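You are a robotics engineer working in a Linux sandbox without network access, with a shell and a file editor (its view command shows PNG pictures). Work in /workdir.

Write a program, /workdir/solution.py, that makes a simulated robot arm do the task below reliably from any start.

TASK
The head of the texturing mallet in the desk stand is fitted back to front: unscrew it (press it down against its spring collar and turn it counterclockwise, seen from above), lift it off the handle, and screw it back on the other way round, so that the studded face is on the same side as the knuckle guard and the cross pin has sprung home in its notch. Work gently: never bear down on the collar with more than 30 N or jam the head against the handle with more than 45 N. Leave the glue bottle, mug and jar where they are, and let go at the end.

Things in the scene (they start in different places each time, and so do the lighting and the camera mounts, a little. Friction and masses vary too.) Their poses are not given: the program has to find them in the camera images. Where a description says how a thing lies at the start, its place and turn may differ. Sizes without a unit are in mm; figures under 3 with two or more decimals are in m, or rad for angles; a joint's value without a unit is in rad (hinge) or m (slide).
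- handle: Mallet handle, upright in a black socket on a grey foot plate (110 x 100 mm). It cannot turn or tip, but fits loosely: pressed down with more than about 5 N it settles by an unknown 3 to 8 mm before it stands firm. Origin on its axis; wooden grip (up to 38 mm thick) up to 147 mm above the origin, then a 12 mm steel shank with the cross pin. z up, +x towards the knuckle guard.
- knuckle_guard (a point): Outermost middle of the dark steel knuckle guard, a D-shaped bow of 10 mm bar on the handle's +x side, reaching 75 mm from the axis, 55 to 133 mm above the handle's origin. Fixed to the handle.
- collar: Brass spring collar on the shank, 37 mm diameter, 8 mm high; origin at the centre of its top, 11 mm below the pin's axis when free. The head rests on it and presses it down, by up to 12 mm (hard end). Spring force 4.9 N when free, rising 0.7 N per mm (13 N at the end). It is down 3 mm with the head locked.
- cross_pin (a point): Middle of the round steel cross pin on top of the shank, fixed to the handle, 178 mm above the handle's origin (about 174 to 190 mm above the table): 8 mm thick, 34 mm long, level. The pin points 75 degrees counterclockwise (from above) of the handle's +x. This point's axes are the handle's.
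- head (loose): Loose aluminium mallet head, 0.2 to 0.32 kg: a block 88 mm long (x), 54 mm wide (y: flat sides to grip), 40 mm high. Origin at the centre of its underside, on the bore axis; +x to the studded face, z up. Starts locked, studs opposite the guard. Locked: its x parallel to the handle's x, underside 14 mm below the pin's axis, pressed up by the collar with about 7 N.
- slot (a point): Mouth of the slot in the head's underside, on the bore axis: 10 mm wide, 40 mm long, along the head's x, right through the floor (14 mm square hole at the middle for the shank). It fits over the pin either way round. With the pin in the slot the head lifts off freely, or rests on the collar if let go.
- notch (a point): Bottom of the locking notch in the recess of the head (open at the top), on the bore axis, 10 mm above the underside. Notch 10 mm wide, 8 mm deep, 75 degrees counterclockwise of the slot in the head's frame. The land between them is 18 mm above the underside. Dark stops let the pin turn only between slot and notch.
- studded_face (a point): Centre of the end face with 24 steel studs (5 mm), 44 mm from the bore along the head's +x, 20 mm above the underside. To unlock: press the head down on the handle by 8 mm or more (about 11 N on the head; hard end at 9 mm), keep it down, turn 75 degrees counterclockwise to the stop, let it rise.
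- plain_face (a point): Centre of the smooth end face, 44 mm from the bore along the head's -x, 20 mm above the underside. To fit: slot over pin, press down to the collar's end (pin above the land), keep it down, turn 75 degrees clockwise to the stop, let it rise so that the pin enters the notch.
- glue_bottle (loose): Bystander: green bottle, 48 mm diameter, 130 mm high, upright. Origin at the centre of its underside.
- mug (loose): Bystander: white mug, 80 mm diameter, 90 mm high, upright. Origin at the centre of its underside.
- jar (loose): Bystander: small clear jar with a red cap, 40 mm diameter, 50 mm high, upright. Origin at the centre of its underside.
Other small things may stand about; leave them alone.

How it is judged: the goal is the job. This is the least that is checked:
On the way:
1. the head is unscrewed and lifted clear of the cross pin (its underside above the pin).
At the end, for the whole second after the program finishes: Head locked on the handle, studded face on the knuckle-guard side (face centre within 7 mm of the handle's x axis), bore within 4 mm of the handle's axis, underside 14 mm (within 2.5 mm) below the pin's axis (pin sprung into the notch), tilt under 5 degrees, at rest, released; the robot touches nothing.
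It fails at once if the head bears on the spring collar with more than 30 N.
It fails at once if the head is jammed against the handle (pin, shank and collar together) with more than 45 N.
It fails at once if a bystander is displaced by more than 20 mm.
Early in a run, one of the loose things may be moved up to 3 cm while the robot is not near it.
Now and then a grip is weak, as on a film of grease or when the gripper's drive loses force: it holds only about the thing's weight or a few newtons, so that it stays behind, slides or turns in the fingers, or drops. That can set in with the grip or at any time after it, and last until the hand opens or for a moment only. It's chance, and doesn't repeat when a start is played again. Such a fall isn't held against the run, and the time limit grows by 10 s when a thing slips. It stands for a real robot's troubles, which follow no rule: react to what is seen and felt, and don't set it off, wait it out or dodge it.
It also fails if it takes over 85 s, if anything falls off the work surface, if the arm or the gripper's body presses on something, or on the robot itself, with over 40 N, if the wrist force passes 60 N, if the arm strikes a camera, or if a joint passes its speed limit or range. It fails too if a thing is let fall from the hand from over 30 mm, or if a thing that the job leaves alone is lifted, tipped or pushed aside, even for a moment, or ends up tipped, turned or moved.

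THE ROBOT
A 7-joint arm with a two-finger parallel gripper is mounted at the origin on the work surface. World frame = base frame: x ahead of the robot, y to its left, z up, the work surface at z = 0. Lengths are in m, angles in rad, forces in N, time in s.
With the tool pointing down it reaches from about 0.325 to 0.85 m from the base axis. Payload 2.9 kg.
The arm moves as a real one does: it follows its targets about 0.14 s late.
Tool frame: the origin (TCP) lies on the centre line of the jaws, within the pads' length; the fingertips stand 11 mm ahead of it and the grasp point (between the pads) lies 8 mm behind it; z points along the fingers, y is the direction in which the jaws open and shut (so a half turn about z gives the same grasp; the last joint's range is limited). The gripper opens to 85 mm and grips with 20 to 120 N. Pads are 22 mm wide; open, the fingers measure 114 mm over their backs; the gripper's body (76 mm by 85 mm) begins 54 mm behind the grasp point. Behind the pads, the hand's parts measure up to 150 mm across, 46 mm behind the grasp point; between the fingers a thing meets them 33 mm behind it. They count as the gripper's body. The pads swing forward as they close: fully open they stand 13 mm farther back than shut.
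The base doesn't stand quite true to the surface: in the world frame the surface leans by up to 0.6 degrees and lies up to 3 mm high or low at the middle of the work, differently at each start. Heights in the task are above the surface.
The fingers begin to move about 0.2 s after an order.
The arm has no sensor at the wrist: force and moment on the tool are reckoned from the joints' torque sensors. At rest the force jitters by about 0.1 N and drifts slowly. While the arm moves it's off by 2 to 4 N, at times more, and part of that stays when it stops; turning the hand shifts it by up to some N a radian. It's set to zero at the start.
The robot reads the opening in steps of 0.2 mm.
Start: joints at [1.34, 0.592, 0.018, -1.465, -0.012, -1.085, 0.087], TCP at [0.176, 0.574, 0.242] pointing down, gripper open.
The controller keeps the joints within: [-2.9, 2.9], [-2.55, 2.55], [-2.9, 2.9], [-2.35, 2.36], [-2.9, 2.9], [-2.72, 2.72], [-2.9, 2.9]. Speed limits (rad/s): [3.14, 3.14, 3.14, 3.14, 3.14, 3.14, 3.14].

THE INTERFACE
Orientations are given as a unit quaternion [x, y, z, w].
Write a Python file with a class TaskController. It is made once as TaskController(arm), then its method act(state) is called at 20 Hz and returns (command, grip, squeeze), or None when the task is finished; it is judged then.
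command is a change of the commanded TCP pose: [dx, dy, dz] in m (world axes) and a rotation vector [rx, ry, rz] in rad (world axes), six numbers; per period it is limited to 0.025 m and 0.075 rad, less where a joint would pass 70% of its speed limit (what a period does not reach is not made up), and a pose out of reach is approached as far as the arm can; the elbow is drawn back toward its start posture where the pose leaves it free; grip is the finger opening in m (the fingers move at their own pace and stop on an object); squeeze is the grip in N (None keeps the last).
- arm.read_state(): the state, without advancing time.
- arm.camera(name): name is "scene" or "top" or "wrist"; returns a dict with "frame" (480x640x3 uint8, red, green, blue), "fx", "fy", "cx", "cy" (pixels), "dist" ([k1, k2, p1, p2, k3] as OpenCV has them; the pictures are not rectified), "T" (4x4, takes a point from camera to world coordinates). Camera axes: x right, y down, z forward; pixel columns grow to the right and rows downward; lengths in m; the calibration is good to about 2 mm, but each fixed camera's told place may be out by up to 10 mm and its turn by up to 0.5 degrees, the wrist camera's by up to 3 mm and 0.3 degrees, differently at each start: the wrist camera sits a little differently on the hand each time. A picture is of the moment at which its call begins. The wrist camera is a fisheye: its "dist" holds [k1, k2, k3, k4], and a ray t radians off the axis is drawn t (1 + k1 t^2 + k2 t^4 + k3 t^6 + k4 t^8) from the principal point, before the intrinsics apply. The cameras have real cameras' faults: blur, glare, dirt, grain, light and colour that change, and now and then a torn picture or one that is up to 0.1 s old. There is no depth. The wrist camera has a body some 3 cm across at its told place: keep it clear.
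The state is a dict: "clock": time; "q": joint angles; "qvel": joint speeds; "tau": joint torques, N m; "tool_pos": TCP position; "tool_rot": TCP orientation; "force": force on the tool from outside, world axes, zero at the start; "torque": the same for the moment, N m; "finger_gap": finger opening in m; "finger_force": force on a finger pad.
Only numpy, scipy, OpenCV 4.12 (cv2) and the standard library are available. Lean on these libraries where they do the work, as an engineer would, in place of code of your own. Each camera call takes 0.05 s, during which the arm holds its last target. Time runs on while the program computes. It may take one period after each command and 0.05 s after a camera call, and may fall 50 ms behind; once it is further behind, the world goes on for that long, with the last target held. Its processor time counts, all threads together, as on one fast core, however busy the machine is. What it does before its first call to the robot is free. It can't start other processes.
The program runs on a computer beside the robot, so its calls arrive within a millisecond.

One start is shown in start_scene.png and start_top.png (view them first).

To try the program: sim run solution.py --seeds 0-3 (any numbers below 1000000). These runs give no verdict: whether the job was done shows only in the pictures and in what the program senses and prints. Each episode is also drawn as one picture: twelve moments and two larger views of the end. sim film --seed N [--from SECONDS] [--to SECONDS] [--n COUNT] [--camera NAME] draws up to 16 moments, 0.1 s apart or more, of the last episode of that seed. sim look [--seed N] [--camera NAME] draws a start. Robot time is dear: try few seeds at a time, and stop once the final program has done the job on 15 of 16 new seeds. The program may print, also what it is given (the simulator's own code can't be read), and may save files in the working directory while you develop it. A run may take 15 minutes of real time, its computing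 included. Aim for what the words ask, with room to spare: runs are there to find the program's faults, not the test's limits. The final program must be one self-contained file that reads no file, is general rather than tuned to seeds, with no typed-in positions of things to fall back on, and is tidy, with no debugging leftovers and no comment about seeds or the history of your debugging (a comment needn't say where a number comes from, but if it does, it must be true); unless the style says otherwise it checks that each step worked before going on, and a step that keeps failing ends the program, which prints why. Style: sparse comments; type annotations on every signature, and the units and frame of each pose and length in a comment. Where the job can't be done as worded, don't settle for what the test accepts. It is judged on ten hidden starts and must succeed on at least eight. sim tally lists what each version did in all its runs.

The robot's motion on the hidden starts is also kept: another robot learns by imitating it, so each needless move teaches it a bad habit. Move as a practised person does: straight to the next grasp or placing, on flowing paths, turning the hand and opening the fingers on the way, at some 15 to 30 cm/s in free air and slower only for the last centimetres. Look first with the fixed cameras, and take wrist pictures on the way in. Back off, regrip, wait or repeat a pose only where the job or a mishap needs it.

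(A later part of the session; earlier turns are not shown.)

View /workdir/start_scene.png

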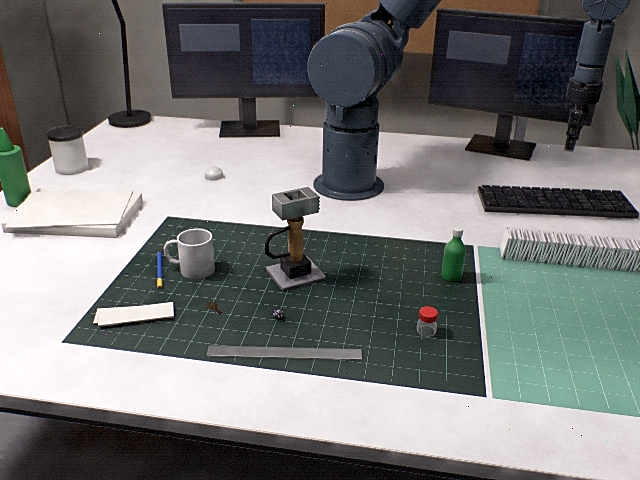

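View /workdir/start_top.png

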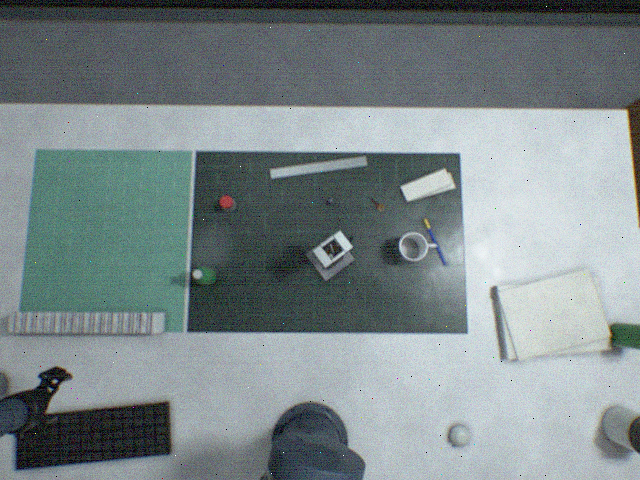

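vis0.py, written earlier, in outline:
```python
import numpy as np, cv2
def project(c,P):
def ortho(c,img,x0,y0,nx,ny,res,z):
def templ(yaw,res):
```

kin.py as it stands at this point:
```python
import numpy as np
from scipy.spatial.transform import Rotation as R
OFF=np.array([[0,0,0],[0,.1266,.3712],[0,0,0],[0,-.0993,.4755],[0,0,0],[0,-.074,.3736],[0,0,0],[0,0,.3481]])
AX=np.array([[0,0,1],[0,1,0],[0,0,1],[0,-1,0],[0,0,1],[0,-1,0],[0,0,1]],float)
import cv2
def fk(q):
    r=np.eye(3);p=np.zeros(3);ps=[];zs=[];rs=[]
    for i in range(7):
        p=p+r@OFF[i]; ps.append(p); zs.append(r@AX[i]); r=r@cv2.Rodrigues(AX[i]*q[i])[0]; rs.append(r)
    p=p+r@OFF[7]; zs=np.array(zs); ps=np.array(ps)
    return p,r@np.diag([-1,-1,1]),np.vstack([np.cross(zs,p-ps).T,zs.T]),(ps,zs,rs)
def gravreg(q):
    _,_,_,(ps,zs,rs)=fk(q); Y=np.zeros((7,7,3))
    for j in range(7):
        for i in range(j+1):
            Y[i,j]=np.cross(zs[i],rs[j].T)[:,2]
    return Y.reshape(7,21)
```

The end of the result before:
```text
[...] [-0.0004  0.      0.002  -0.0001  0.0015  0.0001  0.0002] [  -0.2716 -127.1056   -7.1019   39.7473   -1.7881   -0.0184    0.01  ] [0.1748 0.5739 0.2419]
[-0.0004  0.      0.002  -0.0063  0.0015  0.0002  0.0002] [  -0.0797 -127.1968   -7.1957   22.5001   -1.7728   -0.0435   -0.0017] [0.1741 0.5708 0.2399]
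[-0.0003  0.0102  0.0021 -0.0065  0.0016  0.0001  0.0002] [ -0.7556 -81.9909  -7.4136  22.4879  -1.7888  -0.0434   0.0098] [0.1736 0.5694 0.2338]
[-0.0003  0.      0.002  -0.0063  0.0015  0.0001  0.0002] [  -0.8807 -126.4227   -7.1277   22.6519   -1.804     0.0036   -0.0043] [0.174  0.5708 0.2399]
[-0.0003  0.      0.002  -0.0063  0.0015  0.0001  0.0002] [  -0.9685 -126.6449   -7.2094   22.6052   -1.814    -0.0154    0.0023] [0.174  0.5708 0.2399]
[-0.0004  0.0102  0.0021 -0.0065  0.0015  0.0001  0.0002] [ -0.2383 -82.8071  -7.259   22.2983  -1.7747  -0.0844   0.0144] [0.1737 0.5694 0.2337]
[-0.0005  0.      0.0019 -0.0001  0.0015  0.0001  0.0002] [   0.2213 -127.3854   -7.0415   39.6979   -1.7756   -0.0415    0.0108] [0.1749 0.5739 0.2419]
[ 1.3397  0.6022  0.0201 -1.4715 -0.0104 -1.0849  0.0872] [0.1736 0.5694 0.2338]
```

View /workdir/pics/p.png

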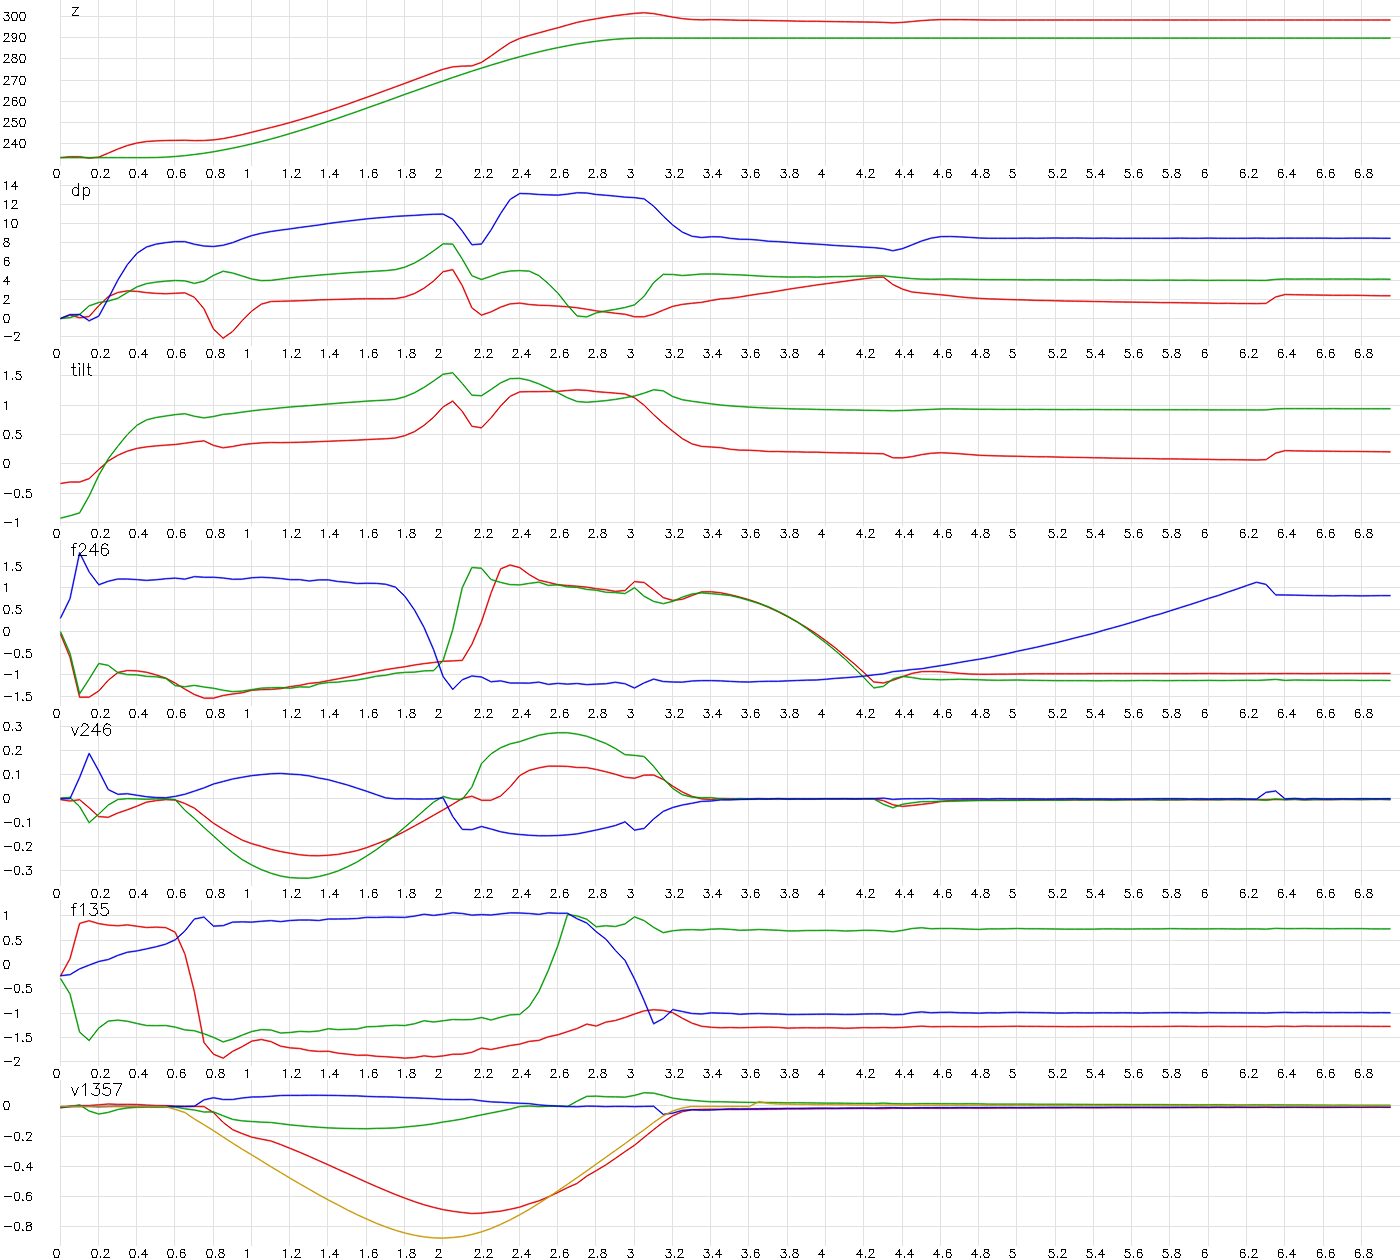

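```bash
cd /workdir; cat > a8.py <<'E'
import pickle,glob,numpy as np,cv2,sys
from vis0 import *
from kin import *
print(fk(np.array([1.34,0.592,0.018,-1.465,-0.012,-1.085,0.087]))[:2])
log,pics=pickle.load(open(glob.glob('data/p1_*')[0],'rb'))
def tool(st):
    T=np.eye(4);T[:3,:3]=R.from_quat(st['tool_rot']).as_matrix();T[:3,3]=st['tool_pos'];return T
def crop(c,st,S=5,box=(200,180,460,350),ov=True):
    im=cv2.resize(c['frame'][box[1]:box[3],box[0]:box[2]],None,fx=S,fy=S,interpolation=cv2.INTER_CUBIC)
    im=(255*(im/255)**.6).astype(np.uint8); T=tool(st)
    for s in(-1,1):
      for P in ([.011,s*.0427,-.002],[-.011,s*.0427,-.002],[.011,s*.0427,-.039],[.011,s*.05,-.002]):
        u=(project(c,T[:3,:3]@P+T[:3,3])-box[:2]+.5)*S-.5; cv2.circle(im,tuple(u.round().astype(int)),2,(255,0,0),-1)
    return im
cv2.imwrite('pics/w.png',np.vstack([crop(p,p['st'],6) for p in pics[-2:]])[...,::-1])
D=[pickle.load(open(f'data/start{k}.pkl','rb')) for k in range(8)]
ims=[crop(d['wrist'],d['st'],4,(215,270,455,370)) for d in D]
cv2.imwrite('pics/z.png',np.vstack([np.hstack(ims[i:i+2]) for i in range(0,8,2)])[...,::-1])
E
python3 a8.py
```

View /workdir/pics/w.png

View /workdir/pics/z.png

```text
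(array([0.17602258, 0.57343422, 0.24218743]), array([[ 2.92894526e-01,  9.56144632e-01,  4.89586492e-04],
       [ 9.56144723e-01, -2.92894341e-01, -4.17125273e-04],
       [-2.55434978e-04,  5.90289250e-04, -9.99999793e-01]]))
```

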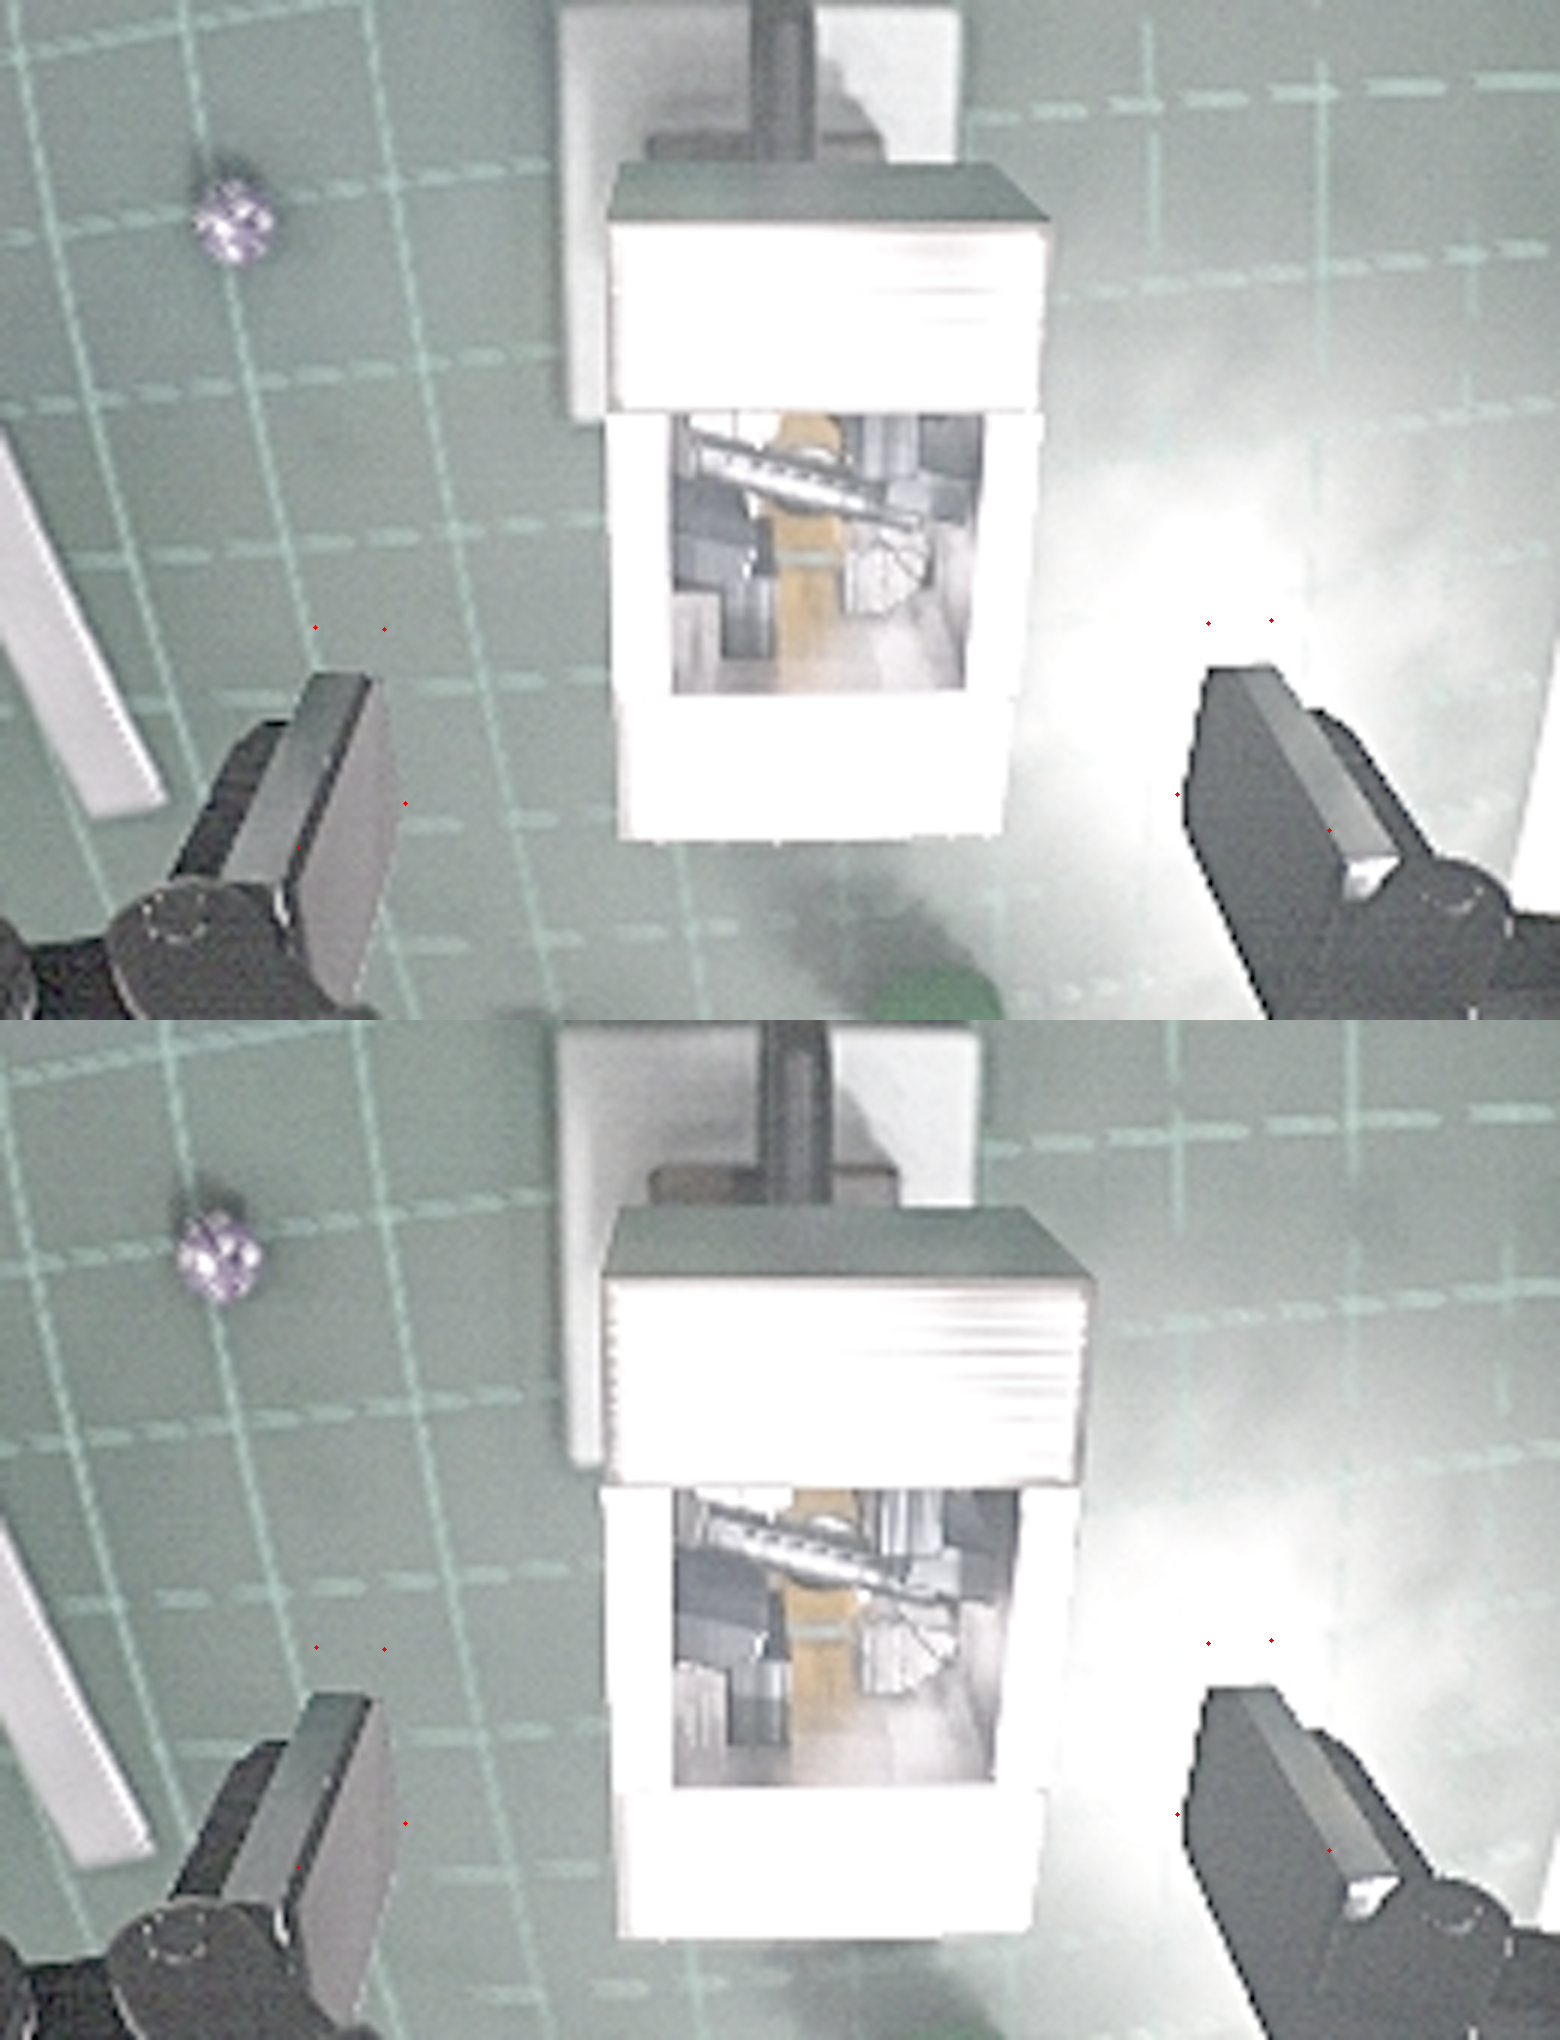

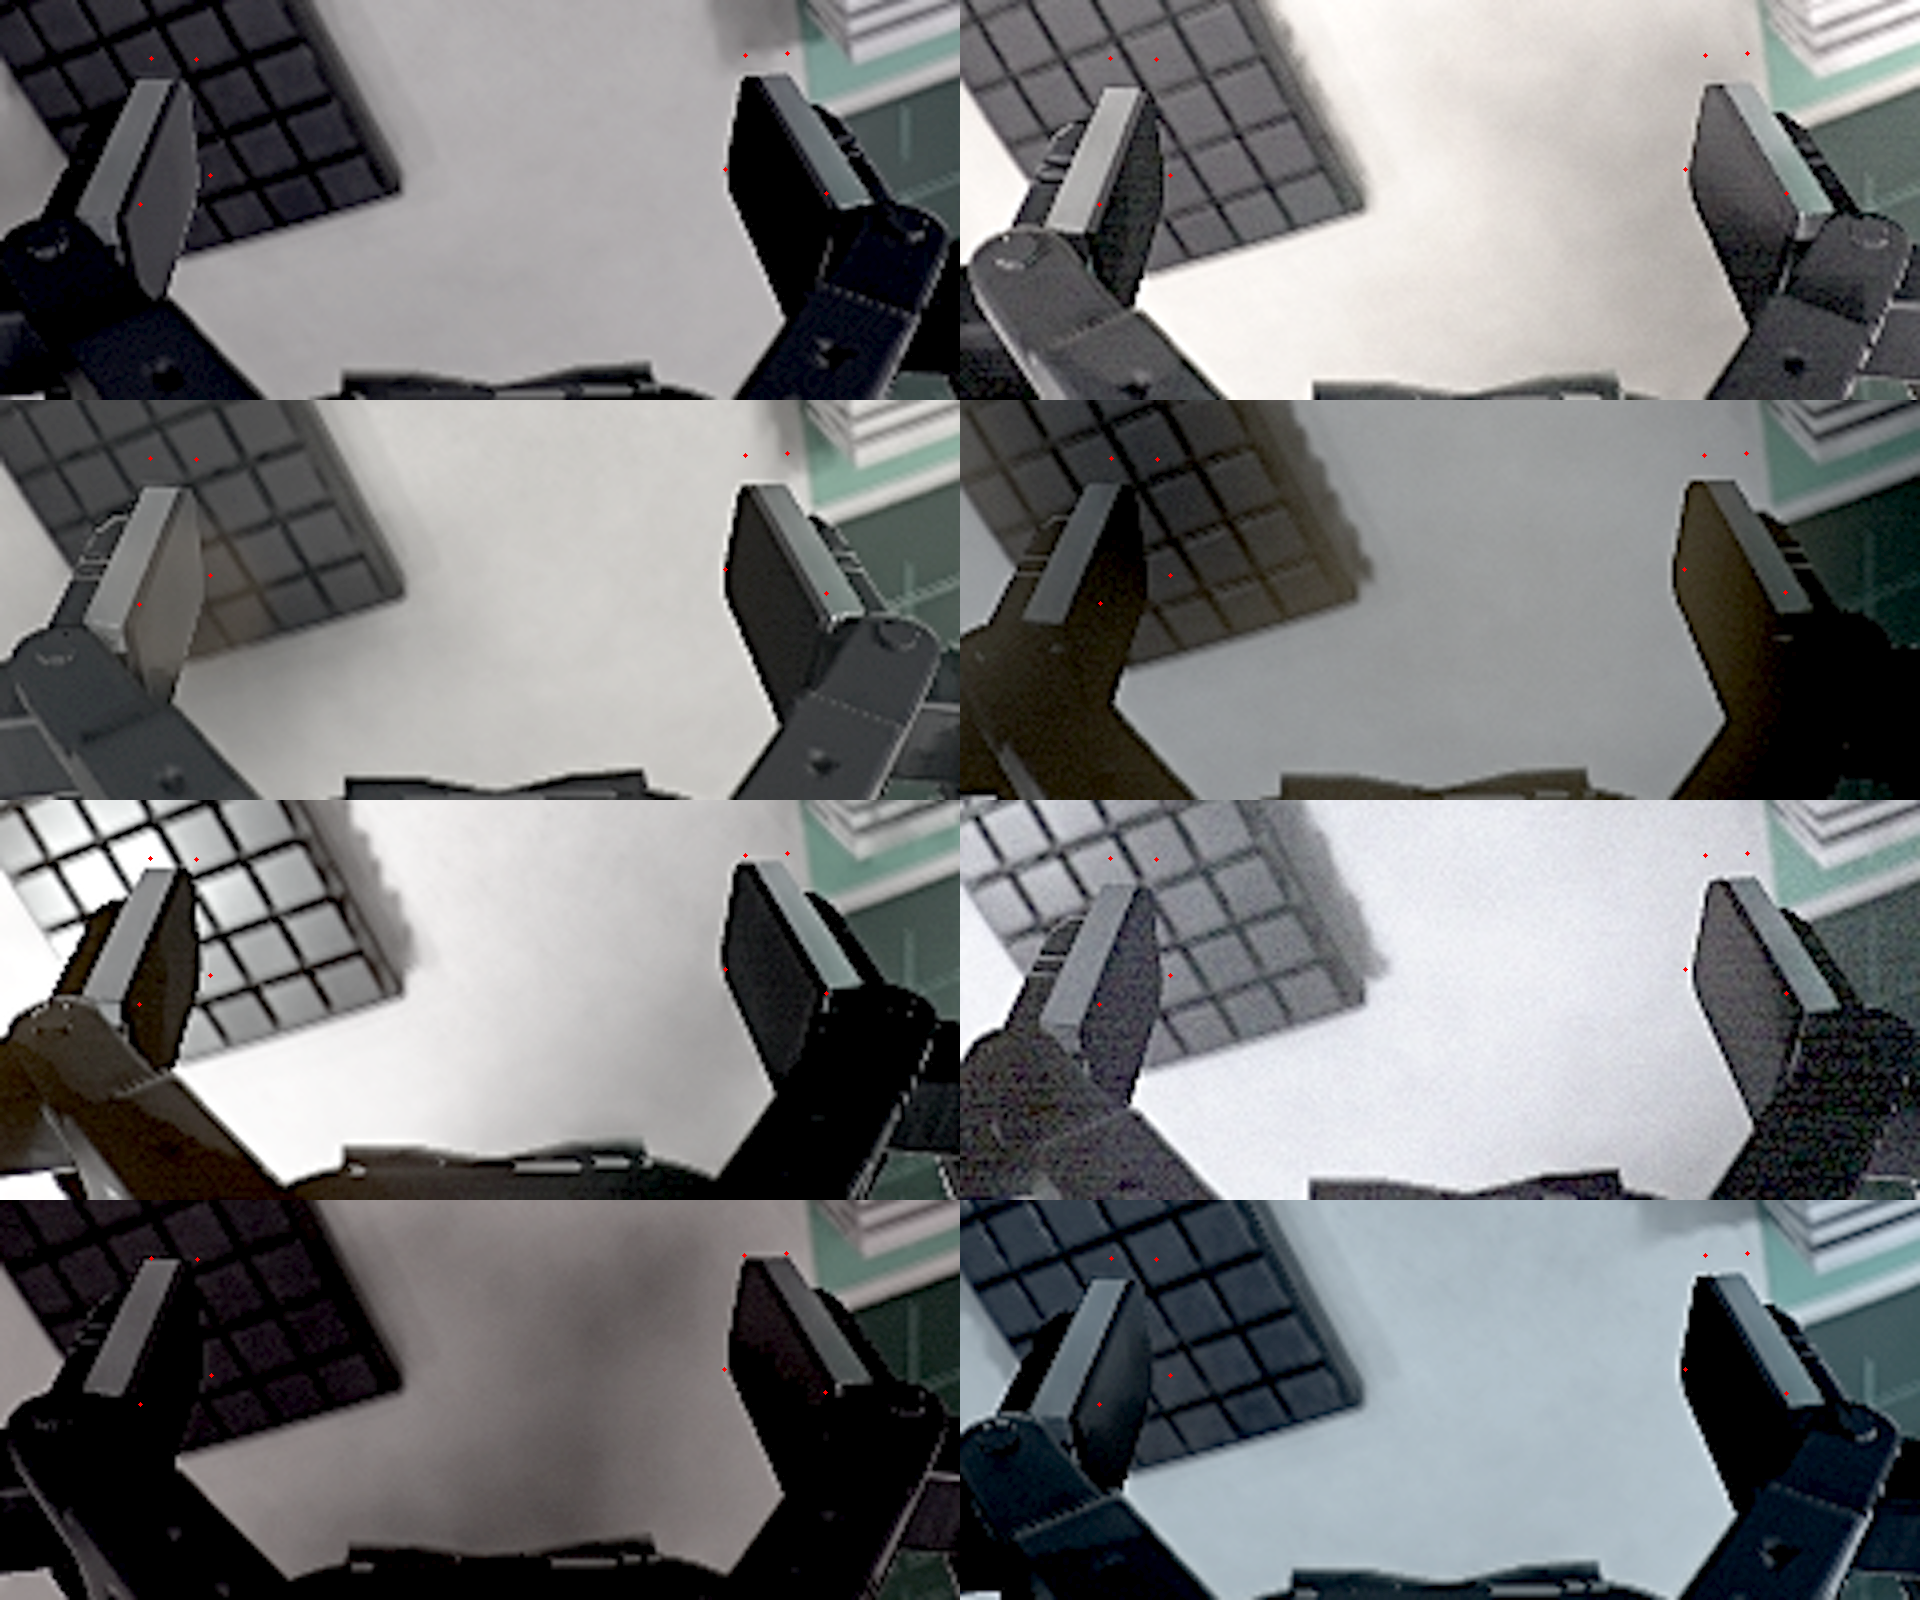

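```bash
cd /workdir; cat > vis1.py <<'E'
import numpy as np, cv2
from scipy.optimize import least_squares
from scipy.spatial.transform import Rotation as R
from vis0 import project
def edges(segs,n=7):
    a=np.array([s[0] for s in segs],float)*1e-3; b=np.array([s[1] for s in segs],float)*1e-3
    return a[:,None]+(b-a)[:,None]*np.linspace(0,1,n)[None,:,None]
def split(a,b,k):
    a,b=np.array(a,float),np.array(b,float); return [(a+(b-a)*i/k,a+(b-a)*(i+1)/k) for i in range(k)]
def gray(c): return cv2.GaussianBlur(cv2.cvtColor(c['frame'],cv2.COLOR_RGB2GRAY).astype(np.float32),(0,0),.6)
def measure(uv,imgs,reach,signed):
    t=uv[:,-1]-uv[:,0]; n=np.c_[t[:,1],-t[:,0]]/np.linalg.norm(t,axis=1)[:,None]
    s=np.arange(-reach-.5,reach+.51,.25)
    m=(uv[:,:,None]+n[:,None,None]*s[:,None]).astype(np.float32).reshape(-1,len(s),2)
    G=0
    for im in imgs:
        pr=cv2.remap(im,m,None,cv2.INTER_CUBIC).reshape(len(uv),-1,len(s)).mean(1)
        g=pr[:,:-4]-pr[:,4:]; G=G+np.maximum(g,-signed*g)/len(imgs)
    k=np.clip(G.argmax(1),1,G.shape[1]-2); i=np.arange(len(k)); a,b,c=G[i,k-1],G[i,k],G[i,k+1]
    off=s[2:-2][k]+.25*np.clip(.5*(a-c)/np.minimum(a-2*b+c,-1e-6),-1,1)
    w=np.clip(b/12,0,1)*((b>=a)&(b>=c))
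    return uv.mean(1)+n*off[:,None],n,w
def fit(model,imgs,x0,sig,reaches,signed):
    x=np.array(x0,float)
    for reach in reaches:
        at,n,w=measure(model(x),imgs,reach,signed)
        err=lambda x:((model(x).mean(1)-at)*n).sum(1)
        x=least_squares(lambda x:np.r_[w*err(x),.3*(x-x0)/sig],x,loss='cauchy',f_scale=.2*reach,x_scale=sig,max_nfev=8).x
    return x,err(x),w
def pads(zt=-6,hw=11,y=42.7):
    S=[]
    for s in(-1,1):
        S+=split((hw,s*(y+1.5),zt),(hw,s*(y+6),zt),2)+split((hw-3,s*y,zt),(-hw+2,s*y,zt),3)+split((-hw,s*y,zt-3),(-hw,s*y,zt-24),3)
    return edges(S)
def head(rx=21,ry=21,L=44,W=27):
    S=[]
    for s in(-1,1):
        S+=split((s*42,s*W,0),(-s*42,s*W,0),8)+split((s*L,-s*24,0),(s*L,s*24,0),4)
        S+=split((-s*18,s*ry,0),(s*18,s*ry,0),4)+split((s*rx,s*18,0),(s*rx,-s*18,0),4)
    return edges(S)
def tool(st):
    T=np.eye(4);T[:3,:3]=R.from_quat(st['tool_rot']).as_matrix();T[:3,3]=st['tool_pos'];return T
def draw(c,uvs,box,S=4):
    im=cv2.resize(c['frame'][box[1]:box[3],box[0]:box[2]],None,fx=S,fy=S,interpolation=cv2.INTER_CUBIC)
    for uv in uvs:
        for u in uv[:,::3].reshape(-1,2): cv2.circle(im,tuple((((u-box[:2]+.5)*S-.5)*8).round().astype(int)),8,(255,0,0),-1,cv2.LINE_AA,3)
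    return im
E
cat > a9.py <<'E'
import pickle,glob,time
from vis1 import *
np.set_printoptions(precision=2,suppress=True,linewidth=200)
D=[pickle.load(open(f'data/start{k}.pkl','rb')) for k in range(8)]
ims=[];M=[]
for d in D:
    c=dict(d['wrist']); c['T']=np.linalg.inv(tool(d['st']))@c['T']; P=pads()
    model=lambda x:project(c,P-x); t0=time.time()
    x,e,w=fit(model,[gray(c)],np.zeros(3),np.full(3,.003),(6,3,2),1); print(x*1e3,e,round(time.time()-t0,3))
    ims.append(draw(c,[model(x)],(215,270,455,370))); M.append((c,measure(model(x),[gray(c)],2,1)))
def f(v):
    P=pads(*v[:3]); return np.concatenate([np.r_[w*((project(c,P-v[3+3*i:6+3*i]*1e-3).mean(1)-at)*n).sum(1),v[3+3*i:6+3*i]*.1] for i,(c,(at,n,w)) in enumerate(M)])
r=least_squares(f,np.r_[-6,11,42.7,np.zeros(24)],loss='soft_l1',f_scale=.4); print(r.x[:3],r.x[3:].reshape(8,3))
cv2.imwrite('pics/z.png',np.vstack([np.hstack(ims[i:i+2]) for i in range(0,8,2)])[...,::-1])
log,pics=pickle.load(open(glob.glob('data/p1_*')[0],'rb'))
c=dict(pics[-1]); c['T']=np.linalg.inv(tool(c['st']))@c['T']
dx,e,w=fit(lambda x:project(c,P-x),[gray(p) for p in pics],np.zeros(3),np.full(3,.003),(6,3,2),1); print(dx*1e3,e,w)
ims=[]
for p in pics[-4:]:
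    c=dict(p); c['T']=c['T'].copy(); c['T'][:3,3]+=tool(c['st'])[:3,:3]@dx
    def model(x): return project(c,head(*x[4:]*1e3)@R.from_euler('z',x[3]).as_matrix().T+x[:3])
    x,e,w=fit(model,[gray(c)],np.array([.562,-.04,.212,-1.675,.021,.021,.044]),np.array([.01,.01,.01,.1,.001,.001,.001]),(9,5,3,2),.3)
    print(x[:3]*1e3,np.degrees(x[3]),x[4:]*1e3,e)
    ims.append(draw(c,[model(x)],(270,170,400,350),4))
cv2.imwrite('pics/w.png',np.hstack(ims)[...,::-1])
E
python3 a9.py
```

View /workdir/pics/w.png

View /workdir/pics/z.png

```text
[ 1.97  1.09 -1.03] [ 0.03 -0.16 -0.24 -0.2  -0.01  0.86  0.76  1.37  0.16  0.08  0.27  0.33 -0.2  -1.55 -1.63 -1.67] 0.013
[ 3.5   0.43 -1.13] [-0.01 -0.13 -0.42 -0.4  -0.09  0.71  0.65  0.65  0.11  0.15  0.24  0.12 -0.1  -1.67 -1.83 -1.93] 0.008
[ 4.19  0.78 -2.23] [ 0.05 -0.07 -0.43 -0.25 -0.01  0.9   0.89  1.2   0.21  0.32  0.28  0.28 -0.06 -1.11 -1.15 -1.13] 0.007
[ 1.08  3.19 -1.63] [ 1.43 -2.57  0.19  0.    0.05 -0.15 -0.06 -0.02  2.56  2.56  0.1   0.05 -0.04  0.   -0.03 -0.05] 0.007
[ 1.35  1.32 -4.24] [-0.68 -0.65 -0.49 -0.32 -0.14  0.49  0.64  0.54  0.11 -0.09  0.18  0.13 -0.06 -1.63 -1.72 -1.78] 0.008
[ 2.09  0.39 -0.02] [-0.32 -0.18 -0.21 -0.12 -0.13  0.86  0.87  0.92  0.12 -0.15  0.24  0.16 -0.15 -1.71 -1.84 -1.94] 0.008
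[-0.92  0.89 -1.97] [ 0.12 -0.02 -1.35 -1.04 -0.82  0.11  0.25  0.18  0.21  0.24  0.3   0.37 -0.12 -1.28 -1.33 -1.32] 0.007
[ 1.48  2.45 -0.25] [-0.11 -0.27 -0.42 -1.24 -0.79  0.17  0.1   0.1   0.07 -0.1   0.21  0.16 -0.1  -1.71 -1.74 -1.84] 0.007
[-5.98  9.75 42.02] [[-0.28  1.18  0.77]
 [ 1.31  0.4   0.54]
 [ 2.11  0.94 -0.63]
 [ 0.78  3.28  0.38]
 [-0.67  1.25 -2.5 ]
 [-0.17  0.43  1.82]
 [-2.44  0.71 -1.28]
 [-0.23  2.12  0.64]]
[ 3.83  0.39 -1.54] [-0.13 -0.1  -0.46 -0.39 -0.08  0.75  0.71  0.67  0.05  0.1   0.21  0.18 -0.13 -1.7  -1.81 -1.9 ] [1. 1. 1. 1. 1. 1. 1. 1. 1. 1. 1. 1. 1. 1. 1. 1.]
[563.86 -42.16 206.72] -96.4316615184378 [20.54 20.92 45.14] [-0.48  0.63  0.01 -0.03 -0.13 -0.03 -0.29 -0.36 -0.    0.36  0.45  0.26  1.99 -0.39 -0.08  0.78  0.2   0.3   0.42  0.23  0.16  0.03 -0.02 -0.19 -2.02 -2.07 -1.93 -0.73 -0.06 -0.17 -0.08 -0.13  0.02
 -0.04 -0.06  0.51 -0.4  -0.58 -0.06 -0.13]
[560.48 -30.05 175.8 ] -95.8647987113655 [22.51 27.02 50.98] [-1.69  0.26  0.02 -0.25  0.01 -0.    0.1   1.73 -0.07  0.02  0.08  0.15  0.03  0.01  0.28  0.08 -0.24 -0.04  0.07  0.11 -1.4   0.02 -0.14  0.1   0.22 -0.09 -0.32 -0.21 -0.02 -0.04 -0.04 -0.   -0.04
 -0.19 -0.09  0.05 -1.5   2.09  1.91 -1.09]
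[563.49 -43.55 210.58] -96.10232583887522 [20.27 20.26 44.49] [ 1.65  0.32 -0.06 -0.01  0.02  0.06  0.05 -1.42  0.12  0.12  0.29  0.41  1.7  -0.2   0.28 -2.14  0.22  0.23  0.27  0.28 -2.65 -2.57 -2.5  -0.71 -1.93 -1.42  1.76  1.16  0.12 -0.31 -0.25 -0.12 -0.15
  0.12  0.1  -0.07 -1.28  0.08 -0.59 -0.28]
[561.62 -38.55 201.68] -96.25869208316705 [21.42 23.11 47.16] [ 1.83  0.48 -0.07 -0.11  0.01  0.11 -0.1   1.33  0.17  0.14  0.32  0.57  0.48  0.68  1.52 -0.02  0.05  0.19  0.25  0.23 -0.   -0.34  0.96 -2.31 -2.33 -2.35 -2.37 -1.9  -1.53  0.   -0.13 -0.21  0.09
 -0.35 -0.17  0.13 -1.29  0.04 -0.28 -0.24]
```

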